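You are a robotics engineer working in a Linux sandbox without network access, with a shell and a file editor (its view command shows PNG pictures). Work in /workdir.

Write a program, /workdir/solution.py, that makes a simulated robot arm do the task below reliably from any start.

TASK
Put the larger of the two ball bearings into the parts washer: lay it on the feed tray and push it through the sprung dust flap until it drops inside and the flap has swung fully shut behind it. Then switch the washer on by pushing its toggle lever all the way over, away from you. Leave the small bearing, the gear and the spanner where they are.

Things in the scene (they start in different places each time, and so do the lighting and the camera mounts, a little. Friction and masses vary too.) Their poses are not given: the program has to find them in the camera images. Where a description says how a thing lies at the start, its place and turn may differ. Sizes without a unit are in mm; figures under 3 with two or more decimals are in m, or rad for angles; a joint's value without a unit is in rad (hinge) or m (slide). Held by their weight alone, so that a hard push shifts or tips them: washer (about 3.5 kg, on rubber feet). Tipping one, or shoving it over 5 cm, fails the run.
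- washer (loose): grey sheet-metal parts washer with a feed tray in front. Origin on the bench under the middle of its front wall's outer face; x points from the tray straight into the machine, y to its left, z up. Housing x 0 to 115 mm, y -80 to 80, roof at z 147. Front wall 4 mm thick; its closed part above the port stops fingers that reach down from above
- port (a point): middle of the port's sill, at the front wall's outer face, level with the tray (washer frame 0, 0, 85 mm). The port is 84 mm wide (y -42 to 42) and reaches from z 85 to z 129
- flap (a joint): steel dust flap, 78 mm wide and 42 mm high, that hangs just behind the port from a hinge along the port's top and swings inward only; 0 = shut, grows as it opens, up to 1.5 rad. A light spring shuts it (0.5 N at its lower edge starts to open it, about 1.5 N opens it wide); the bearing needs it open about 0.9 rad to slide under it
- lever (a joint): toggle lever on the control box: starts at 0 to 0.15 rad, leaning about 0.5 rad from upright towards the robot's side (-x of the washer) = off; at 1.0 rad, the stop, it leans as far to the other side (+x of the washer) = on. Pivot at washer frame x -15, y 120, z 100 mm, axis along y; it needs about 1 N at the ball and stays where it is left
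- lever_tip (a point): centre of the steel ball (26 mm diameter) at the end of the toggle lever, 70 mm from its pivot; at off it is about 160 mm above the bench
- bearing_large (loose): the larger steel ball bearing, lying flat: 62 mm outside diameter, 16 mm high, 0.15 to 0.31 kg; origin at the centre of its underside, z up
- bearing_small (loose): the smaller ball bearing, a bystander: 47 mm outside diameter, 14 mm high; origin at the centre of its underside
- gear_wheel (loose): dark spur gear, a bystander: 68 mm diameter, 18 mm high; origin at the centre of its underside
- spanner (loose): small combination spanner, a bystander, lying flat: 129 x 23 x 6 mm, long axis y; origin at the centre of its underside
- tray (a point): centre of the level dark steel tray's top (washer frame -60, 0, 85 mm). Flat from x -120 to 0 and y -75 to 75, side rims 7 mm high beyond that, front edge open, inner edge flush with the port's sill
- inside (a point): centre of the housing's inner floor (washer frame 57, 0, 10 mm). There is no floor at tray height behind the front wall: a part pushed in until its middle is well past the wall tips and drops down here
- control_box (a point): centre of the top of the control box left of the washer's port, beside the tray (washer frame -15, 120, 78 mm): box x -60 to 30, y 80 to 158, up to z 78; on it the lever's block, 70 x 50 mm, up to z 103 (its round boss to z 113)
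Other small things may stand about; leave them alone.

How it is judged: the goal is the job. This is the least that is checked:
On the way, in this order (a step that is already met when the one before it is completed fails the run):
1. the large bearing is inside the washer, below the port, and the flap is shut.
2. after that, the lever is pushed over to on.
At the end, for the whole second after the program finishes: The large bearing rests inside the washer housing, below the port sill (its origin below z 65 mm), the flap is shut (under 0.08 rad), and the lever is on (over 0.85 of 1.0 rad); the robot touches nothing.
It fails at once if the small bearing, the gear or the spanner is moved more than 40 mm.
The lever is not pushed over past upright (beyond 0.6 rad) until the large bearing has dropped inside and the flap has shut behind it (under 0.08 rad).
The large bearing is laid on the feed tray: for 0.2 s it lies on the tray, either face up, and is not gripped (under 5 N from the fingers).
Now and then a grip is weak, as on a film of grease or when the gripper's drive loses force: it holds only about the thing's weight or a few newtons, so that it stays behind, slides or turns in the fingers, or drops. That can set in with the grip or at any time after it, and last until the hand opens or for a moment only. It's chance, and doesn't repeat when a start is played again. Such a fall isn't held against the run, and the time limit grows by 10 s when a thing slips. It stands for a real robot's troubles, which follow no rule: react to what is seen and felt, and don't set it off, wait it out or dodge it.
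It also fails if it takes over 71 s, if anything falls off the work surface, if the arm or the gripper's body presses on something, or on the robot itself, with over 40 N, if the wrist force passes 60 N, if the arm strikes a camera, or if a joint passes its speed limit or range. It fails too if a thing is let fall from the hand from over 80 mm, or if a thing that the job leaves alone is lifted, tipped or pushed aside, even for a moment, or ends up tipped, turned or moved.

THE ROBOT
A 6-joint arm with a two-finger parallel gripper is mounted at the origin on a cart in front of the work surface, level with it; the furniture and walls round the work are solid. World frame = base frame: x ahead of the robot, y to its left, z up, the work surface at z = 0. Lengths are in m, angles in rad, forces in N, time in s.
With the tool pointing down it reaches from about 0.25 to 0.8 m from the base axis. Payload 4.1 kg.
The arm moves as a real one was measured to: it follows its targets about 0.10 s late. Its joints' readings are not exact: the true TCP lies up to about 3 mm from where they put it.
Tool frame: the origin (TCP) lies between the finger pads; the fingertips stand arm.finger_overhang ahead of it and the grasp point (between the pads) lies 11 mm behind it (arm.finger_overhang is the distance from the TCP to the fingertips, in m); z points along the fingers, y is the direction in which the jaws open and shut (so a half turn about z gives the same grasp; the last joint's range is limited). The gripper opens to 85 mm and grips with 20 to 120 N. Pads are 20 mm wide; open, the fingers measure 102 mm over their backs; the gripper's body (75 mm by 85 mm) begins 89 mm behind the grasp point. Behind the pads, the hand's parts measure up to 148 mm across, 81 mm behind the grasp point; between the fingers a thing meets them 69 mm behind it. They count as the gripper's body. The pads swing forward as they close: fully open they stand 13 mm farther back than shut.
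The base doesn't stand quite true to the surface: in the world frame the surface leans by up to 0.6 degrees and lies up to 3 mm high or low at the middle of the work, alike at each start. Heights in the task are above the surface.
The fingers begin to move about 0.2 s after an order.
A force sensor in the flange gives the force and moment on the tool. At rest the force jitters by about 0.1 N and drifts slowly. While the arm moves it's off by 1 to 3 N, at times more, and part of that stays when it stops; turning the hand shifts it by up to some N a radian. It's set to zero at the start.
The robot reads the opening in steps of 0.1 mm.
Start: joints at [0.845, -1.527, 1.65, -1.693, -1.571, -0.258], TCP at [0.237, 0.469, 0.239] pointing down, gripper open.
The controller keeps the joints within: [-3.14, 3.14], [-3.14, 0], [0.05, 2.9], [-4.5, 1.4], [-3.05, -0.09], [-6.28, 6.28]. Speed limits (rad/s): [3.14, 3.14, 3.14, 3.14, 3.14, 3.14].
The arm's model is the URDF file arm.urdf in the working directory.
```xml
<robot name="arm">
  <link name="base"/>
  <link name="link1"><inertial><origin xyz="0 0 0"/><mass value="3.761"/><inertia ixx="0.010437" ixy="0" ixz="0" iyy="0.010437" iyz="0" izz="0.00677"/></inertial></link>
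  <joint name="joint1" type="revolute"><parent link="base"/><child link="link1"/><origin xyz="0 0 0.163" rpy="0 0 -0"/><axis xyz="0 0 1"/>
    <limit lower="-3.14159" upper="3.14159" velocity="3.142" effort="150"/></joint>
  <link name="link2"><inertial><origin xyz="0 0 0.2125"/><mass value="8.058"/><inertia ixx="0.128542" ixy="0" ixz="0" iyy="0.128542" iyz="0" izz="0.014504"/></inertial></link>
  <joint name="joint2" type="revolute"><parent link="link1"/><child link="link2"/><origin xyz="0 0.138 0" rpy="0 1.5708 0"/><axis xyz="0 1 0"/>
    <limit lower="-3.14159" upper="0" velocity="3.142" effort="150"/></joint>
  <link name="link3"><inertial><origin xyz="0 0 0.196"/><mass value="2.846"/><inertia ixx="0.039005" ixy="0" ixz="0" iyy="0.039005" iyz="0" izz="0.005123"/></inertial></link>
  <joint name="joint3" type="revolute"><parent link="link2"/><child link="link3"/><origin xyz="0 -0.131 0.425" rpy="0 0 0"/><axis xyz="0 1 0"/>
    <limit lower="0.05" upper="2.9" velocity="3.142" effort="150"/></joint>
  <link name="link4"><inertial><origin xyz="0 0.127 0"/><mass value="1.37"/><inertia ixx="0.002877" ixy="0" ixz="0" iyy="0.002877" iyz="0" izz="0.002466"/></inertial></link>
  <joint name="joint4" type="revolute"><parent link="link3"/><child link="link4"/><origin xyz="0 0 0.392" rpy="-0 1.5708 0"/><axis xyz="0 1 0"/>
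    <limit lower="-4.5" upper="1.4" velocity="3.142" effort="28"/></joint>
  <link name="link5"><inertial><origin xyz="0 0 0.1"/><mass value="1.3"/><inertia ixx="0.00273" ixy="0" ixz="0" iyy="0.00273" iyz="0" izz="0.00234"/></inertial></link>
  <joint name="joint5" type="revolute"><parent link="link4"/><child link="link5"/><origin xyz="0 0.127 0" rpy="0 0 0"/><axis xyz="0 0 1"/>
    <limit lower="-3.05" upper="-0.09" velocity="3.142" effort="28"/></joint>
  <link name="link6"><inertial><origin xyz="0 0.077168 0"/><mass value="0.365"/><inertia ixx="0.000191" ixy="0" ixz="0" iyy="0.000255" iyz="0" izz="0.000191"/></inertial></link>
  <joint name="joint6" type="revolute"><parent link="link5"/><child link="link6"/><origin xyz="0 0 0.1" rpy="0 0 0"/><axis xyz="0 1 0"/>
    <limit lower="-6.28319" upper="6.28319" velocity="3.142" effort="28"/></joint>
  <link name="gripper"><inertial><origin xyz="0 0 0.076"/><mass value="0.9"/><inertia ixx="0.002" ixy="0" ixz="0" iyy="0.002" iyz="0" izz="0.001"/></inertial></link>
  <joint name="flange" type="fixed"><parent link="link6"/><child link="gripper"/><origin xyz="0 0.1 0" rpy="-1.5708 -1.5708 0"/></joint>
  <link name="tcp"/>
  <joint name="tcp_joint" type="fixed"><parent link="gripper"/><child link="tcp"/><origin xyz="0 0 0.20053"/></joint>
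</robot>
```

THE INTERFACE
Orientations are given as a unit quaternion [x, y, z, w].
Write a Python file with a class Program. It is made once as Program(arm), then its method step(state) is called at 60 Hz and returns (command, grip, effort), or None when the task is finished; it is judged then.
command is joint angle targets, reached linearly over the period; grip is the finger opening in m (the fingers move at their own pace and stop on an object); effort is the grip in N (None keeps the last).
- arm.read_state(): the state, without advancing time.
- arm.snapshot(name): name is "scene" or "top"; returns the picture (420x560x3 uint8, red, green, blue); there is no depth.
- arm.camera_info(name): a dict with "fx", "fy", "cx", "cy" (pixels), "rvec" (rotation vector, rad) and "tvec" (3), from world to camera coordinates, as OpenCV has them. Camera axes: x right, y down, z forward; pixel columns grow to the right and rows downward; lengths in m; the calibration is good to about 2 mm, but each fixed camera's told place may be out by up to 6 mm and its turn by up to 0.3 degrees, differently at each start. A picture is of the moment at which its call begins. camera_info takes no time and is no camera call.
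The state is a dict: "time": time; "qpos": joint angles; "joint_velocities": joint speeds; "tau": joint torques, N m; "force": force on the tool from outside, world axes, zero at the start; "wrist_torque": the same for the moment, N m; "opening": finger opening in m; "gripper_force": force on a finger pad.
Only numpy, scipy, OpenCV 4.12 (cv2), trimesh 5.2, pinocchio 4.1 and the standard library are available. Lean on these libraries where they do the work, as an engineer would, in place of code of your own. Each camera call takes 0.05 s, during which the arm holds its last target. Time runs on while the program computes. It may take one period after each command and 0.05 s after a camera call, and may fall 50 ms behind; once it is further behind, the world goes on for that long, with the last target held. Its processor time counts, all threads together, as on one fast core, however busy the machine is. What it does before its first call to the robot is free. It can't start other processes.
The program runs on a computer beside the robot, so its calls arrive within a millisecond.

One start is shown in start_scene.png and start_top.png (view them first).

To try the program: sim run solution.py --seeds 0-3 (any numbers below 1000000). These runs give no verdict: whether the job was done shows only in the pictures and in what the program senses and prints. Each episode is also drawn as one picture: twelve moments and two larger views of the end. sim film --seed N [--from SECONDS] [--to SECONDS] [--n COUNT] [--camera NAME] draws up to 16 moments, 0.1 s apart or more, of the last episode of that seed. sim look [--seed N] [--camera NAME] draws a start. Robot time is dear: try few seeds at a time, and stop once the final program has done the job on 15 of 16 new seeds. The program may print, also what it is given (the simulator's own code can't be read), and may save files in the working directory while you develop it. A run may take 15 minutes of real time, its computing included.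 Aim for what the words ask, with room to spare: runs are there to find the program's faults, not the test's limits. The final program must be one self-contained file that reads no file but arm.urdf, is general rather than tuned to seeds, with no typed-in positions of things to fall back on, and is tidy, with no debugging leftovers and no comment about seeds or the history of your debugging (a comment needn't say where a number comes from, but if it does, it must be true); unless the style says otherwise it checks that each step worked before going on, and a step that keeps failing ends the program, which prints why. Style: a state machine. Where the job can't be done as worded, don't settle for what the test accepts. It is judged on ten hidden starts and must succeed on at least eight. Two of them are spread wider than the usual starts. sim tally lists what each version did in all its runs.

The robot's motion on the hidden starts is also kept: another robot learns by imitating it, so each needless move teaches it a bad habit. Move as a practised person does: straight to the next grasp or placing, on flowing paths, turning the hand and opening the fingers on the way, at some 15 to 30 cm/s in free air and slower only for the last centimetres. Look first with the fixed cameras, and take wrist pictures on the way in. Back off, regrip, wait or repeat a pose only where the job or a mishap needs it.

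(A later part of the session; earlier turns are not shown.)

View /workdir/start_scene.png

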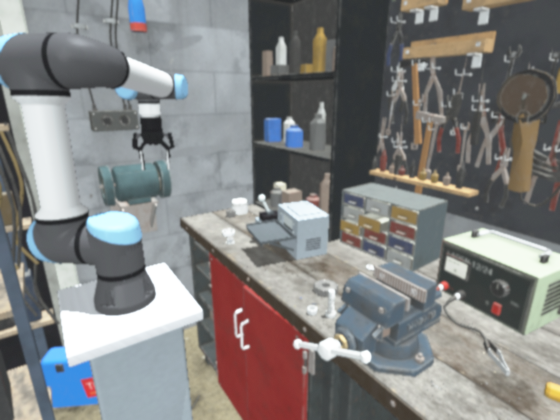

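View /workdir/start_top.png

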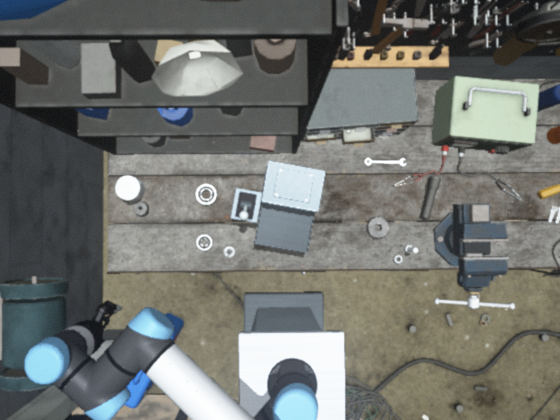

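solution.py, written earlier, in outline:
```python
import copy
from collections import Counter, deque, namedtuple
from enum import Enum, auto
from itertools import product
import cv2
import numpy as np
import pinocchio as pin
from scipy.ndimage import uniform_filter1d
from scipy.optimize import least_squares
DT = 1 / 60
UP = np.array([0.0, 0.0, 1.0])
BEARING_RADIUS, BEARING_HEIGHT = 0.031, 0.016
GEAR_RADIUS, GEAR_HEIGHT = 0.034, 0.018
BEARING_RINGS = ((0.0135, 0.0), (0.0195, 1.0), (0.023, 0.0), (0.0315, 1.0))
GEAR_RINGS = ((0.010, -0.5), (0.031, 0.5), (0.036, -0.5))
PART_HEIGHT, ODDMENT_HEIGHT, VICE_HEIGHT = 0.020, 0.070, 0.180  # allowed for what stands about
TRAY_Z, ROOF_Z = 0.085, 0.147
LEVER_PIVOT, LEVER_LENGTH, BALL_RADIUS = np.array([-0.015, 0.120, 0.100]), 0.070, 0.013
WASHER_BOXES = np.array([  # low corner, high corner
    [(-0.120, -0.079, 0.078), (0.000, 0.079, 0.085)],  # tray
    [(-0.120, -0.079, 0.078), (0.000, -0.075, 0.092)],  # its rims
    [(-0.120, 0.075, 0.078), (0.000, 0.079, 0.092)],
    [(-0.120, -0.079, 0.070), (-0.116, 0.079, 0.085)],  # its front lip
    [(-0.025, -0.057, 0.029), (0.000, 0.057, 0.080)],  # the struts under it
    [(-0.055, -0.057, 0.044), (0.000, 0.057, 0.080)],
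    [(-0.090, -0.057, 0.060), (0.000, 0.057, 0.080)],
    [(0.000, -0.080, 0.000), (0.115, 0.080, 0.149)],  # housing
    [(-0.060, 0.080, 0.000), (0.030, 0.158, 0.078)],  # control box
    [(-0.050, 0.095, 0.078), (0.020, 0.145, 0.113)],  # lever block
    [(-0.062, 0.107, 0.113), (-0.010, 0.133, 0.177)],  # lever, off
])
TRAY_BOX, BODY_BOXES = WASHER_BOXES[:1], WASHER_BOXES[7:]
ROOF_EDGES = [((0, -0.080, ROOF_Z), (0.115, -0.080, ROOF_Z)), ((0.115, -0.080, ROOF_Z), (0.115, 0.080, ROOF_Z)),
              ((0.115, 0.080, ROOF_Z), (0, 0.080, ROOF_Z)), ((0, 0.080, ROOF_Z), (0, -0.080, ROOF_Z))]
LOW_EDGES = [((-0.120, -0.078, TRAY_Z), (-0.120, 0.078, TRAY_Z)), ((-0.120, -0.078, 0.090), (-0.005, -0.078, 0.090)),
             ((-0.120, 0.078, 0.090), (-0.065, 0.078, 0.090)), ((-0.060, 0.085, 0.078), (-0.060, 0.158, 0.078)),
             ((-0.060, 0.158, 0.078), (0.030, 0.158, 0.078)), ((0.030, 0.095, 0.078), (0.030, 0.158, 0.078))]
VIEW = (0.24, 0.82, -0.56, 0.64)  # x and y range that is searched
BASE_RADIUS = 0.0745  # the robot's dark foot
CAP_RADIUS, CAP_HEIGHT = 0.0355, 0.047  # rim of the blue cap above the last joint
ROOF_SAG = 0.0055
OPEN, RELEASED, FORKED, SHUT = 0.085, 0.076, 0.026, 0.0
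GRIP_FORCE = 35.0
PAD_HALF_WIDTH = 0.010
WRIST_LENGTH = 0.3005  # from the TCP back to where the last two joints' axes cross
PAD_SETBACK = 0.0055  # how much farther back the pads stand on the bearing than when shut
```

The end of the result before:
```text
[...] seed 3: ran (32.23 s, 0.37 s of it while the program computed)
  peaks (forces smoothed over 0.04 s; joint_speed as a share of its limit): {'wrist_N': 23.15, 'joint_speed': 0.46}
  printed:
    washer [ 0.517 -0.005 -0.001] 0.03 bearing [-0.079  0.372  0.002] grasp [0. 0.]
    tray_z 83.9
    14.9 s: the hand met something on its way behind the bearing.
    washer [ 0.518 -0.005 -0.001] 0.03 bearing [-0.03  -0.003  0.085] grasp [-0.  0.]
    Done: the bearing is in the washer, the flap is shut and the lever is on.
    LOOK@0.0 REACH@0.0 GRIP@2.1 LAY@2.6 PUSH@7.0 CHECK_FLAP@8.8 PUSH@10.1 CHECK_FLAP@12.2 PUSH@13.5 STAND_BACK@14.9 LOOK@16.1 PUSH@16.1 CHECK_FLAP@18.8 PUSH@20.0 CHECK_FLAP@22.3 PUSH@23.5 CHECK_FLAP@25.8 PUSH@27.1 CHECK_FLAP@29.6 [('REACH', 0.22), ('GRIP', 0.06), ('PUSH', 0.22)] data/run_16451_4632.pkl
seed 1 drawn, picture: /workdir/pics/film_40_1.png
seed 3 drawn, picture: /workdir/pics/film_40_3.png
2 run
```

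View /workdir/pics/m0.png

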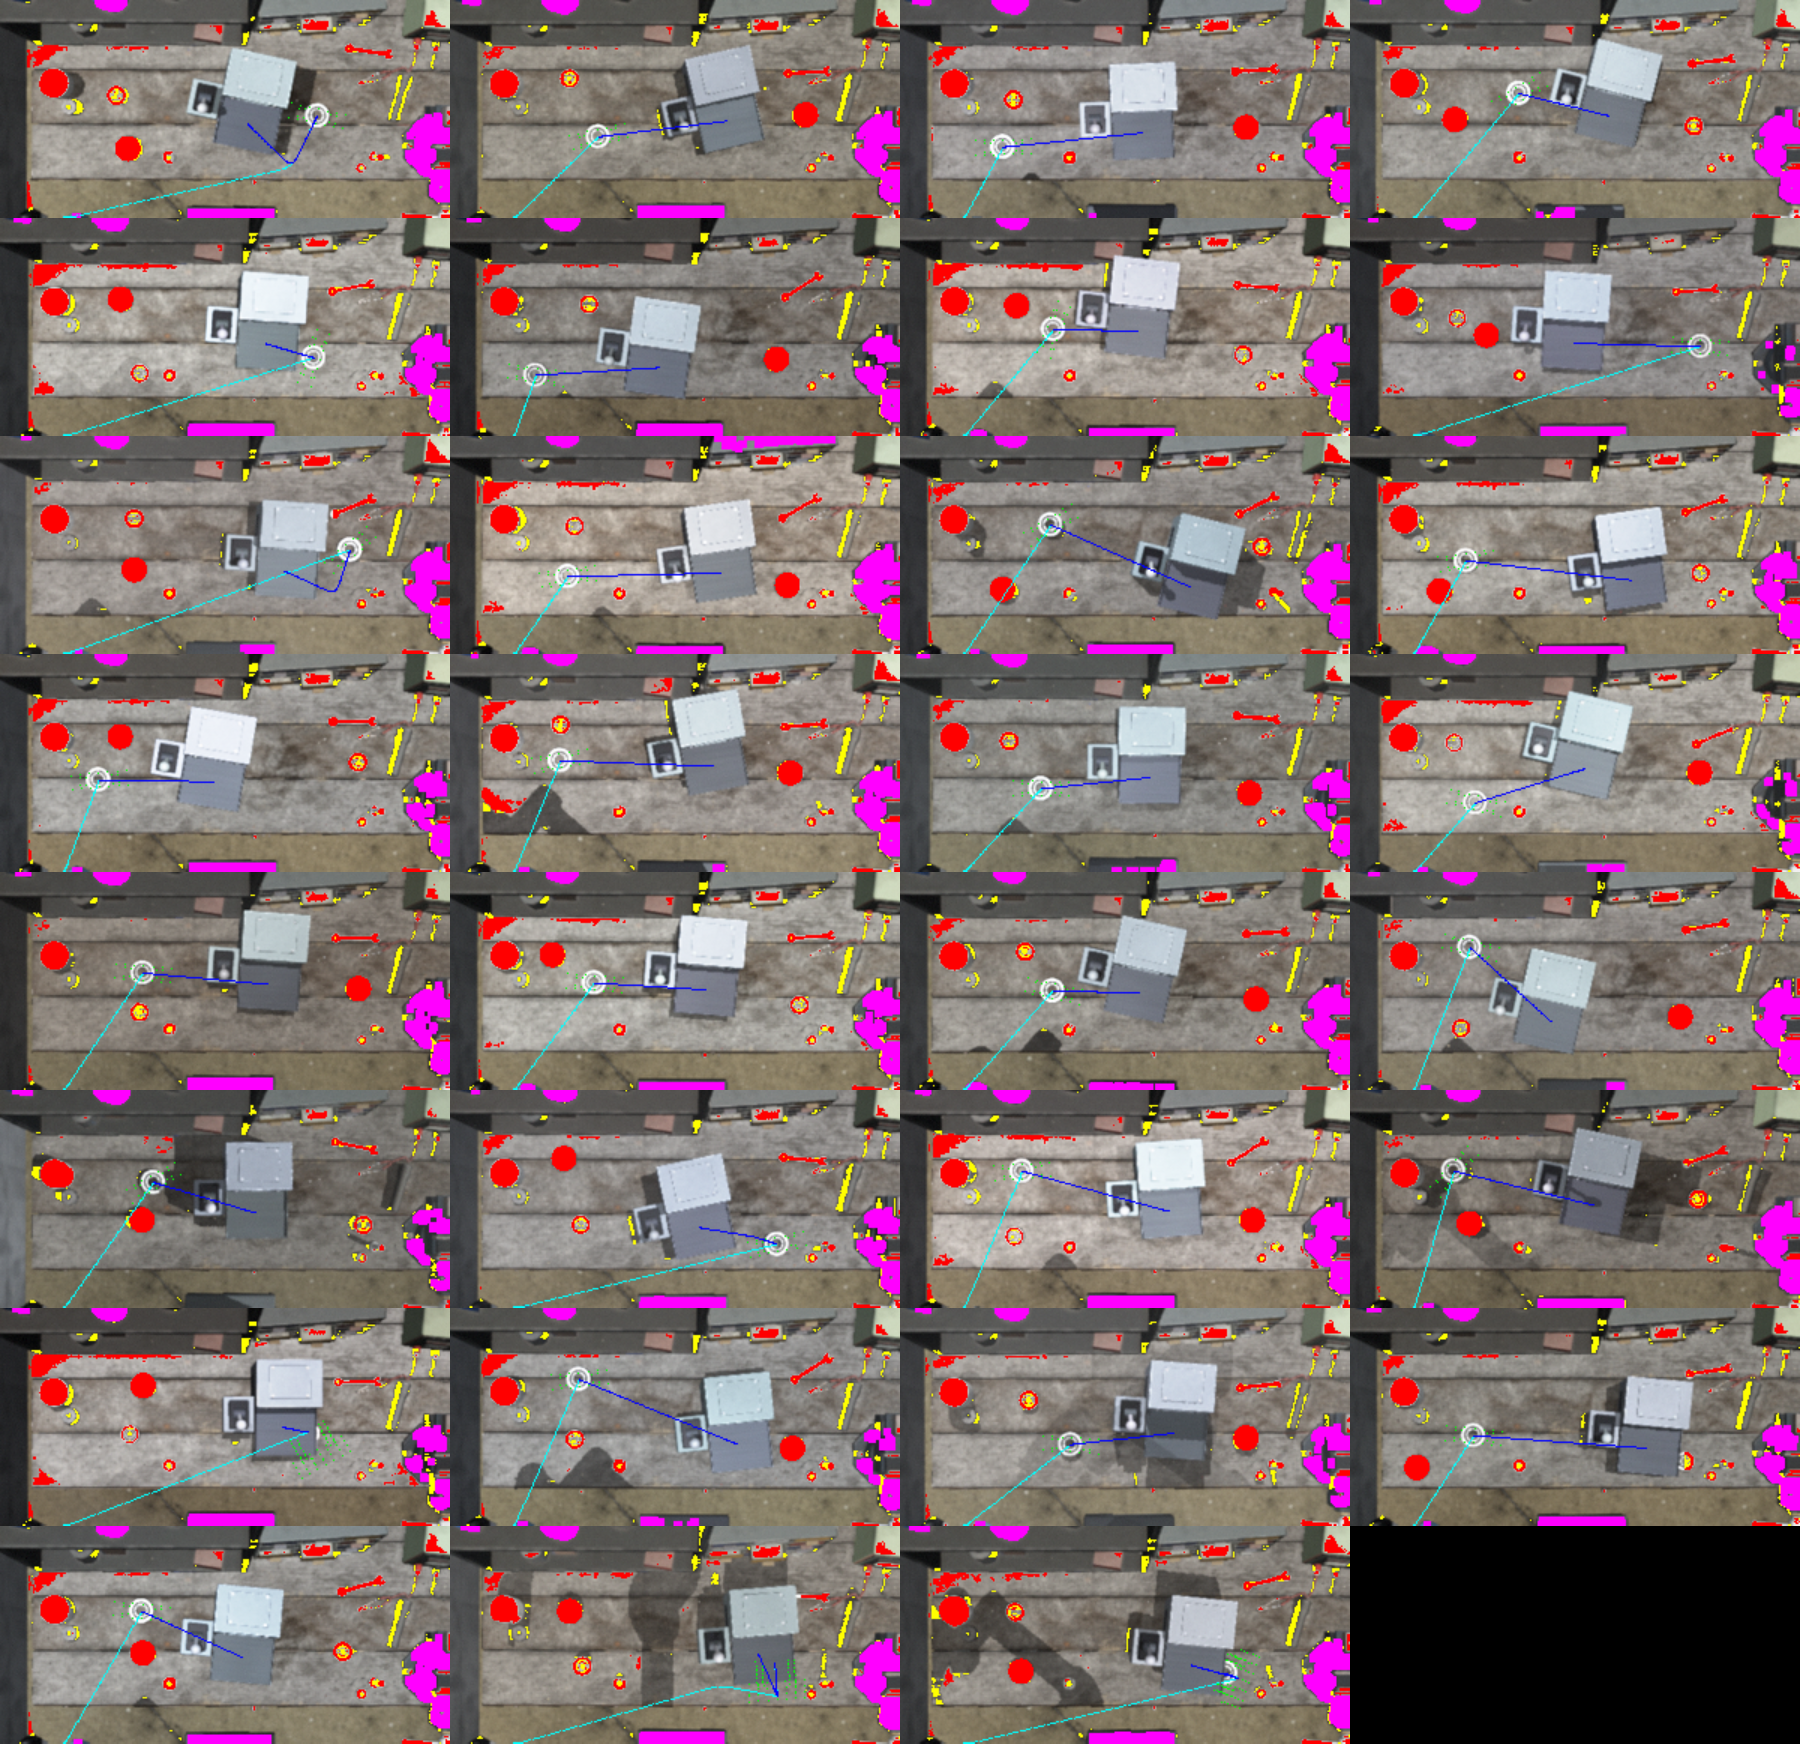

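```bash
cd /workdir; cat > ports.py <<'E'
import pickle,cv2,numpy as np,sys
from solution import *
np.set_printoptions(suppress=True,precision=2,linewidth=200)
K=Kinematics();T=[]
for f in sys.argv[1:]:
    L,P,w=pickle.load(open(f,'rb'));S=[p for p in P if p[2]=='scene' and p[1] in('LOOK','CHECK_FLAP')];top=P[0][3].astype(np.float32)
    c=calibrate_top(top,Camera(P[0][4]),K.frame(P[0][5],'link6').translation);W=find_washer(top,c);s=Sight(top,c,S[0][3].astype(np.float32),Camera(S[0][4]),W);ref=s.port(S[0][3].astype(np.float32))
    for p in S[1:]:
        o=s.scene_camera.project(W.world([-.01,0,.1])).astype(int)-[20,16];v=cv2.resize(p[3][o[1]:o[1]+32,o[0]:o[0]+40,::-1],None,fx=6,fy=6,interpolation=cv2.INTER_CUBIC)
        q=s.port(p[3].astype(np.float32));r=np.log(q/ref)
        T.append(np.vstack([v,cv2.cvtColor(cv2.resize(np.clip(128+r[::-1,::-1]*300,0,255).astype(np.uint8),(240,120),interpolation=0),cv2.COLOR_GRAY2BGR)]))
        print(f[-9:],p[1],np.percentile(r,[2,10,50,90,98]),port_is_clear(q,ref))
T+=[T[0]*0]*(-len(T)%7)
cv2.imwrite('pics/z0.png',np.vstack([np.hstack(T[i:i+7]) for i in range(0,len(T),7)]))
E
python ports.py data/run_16454_4631.pkl data/run_16451_4632.pkl data/run_16037*
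```

View /workdir/pics/z0.png

```text
_4631.pkl CHECK_FLAP [-0.07 -0.05 -0.04  0.38  0.72] True
_4631.pkl CHECK_FLAP [-0.28 -0.24 -0.11  0.51  0.79] True
_4631.pkl CHECK_FLAP [-0.05 -0.04 -0.03 -0.03 -0.03] True
_4631.pkl CHECK_FLAP [-0.05 -0.04 -0.03 -0.03 -0.03] True
_4631.pkl CHECK_FLAP [-0.05 -0.04 -0.03 -0.03 -0.03] True
_4631.pkl CHECK_FLAP [-0.05 -0.04 -0.03 -0.03 -0.03] True
_4631.pkl CHECK_FLAP [-0.05 -0.04 -0.03 -0.03 -0.03] True
_4632.pkl CHECK_FLAP [-0.05 -0.05 -0.04  0.57  0.81] True
_4632.pkl CHECK_FLAP [-0.05 -0.05 -0.04  0.51  0.79] True
_4632.pkl LOOK [-0.1  -0.09 -0.09  0.52  0.8 ] True
_4632.pkl CHECK_FLAP [-0.04 -0.04 -0.04 -0.04 -0.03] True
_4632.pkl CHECK_FLAP [-0.05 -0.05 -0.04 -0.04 -0.03] True
_4632.pkl CHECK_FLAP [-0.05 -0.04 -0.04 -0.04 -0.03] True
_4632.pkl CHECK_FLAP [-0.05 -0.05 -0.04 -0.04 -0.03] True
_2926.pkl CHECK_FLAP [-0.05 -0.05 -0.04 -0.04 -0.04] True
_2927.pkl CHECK_FLAP [-0.06 -0.05 -0.03 -0.03 -0.03] True
```

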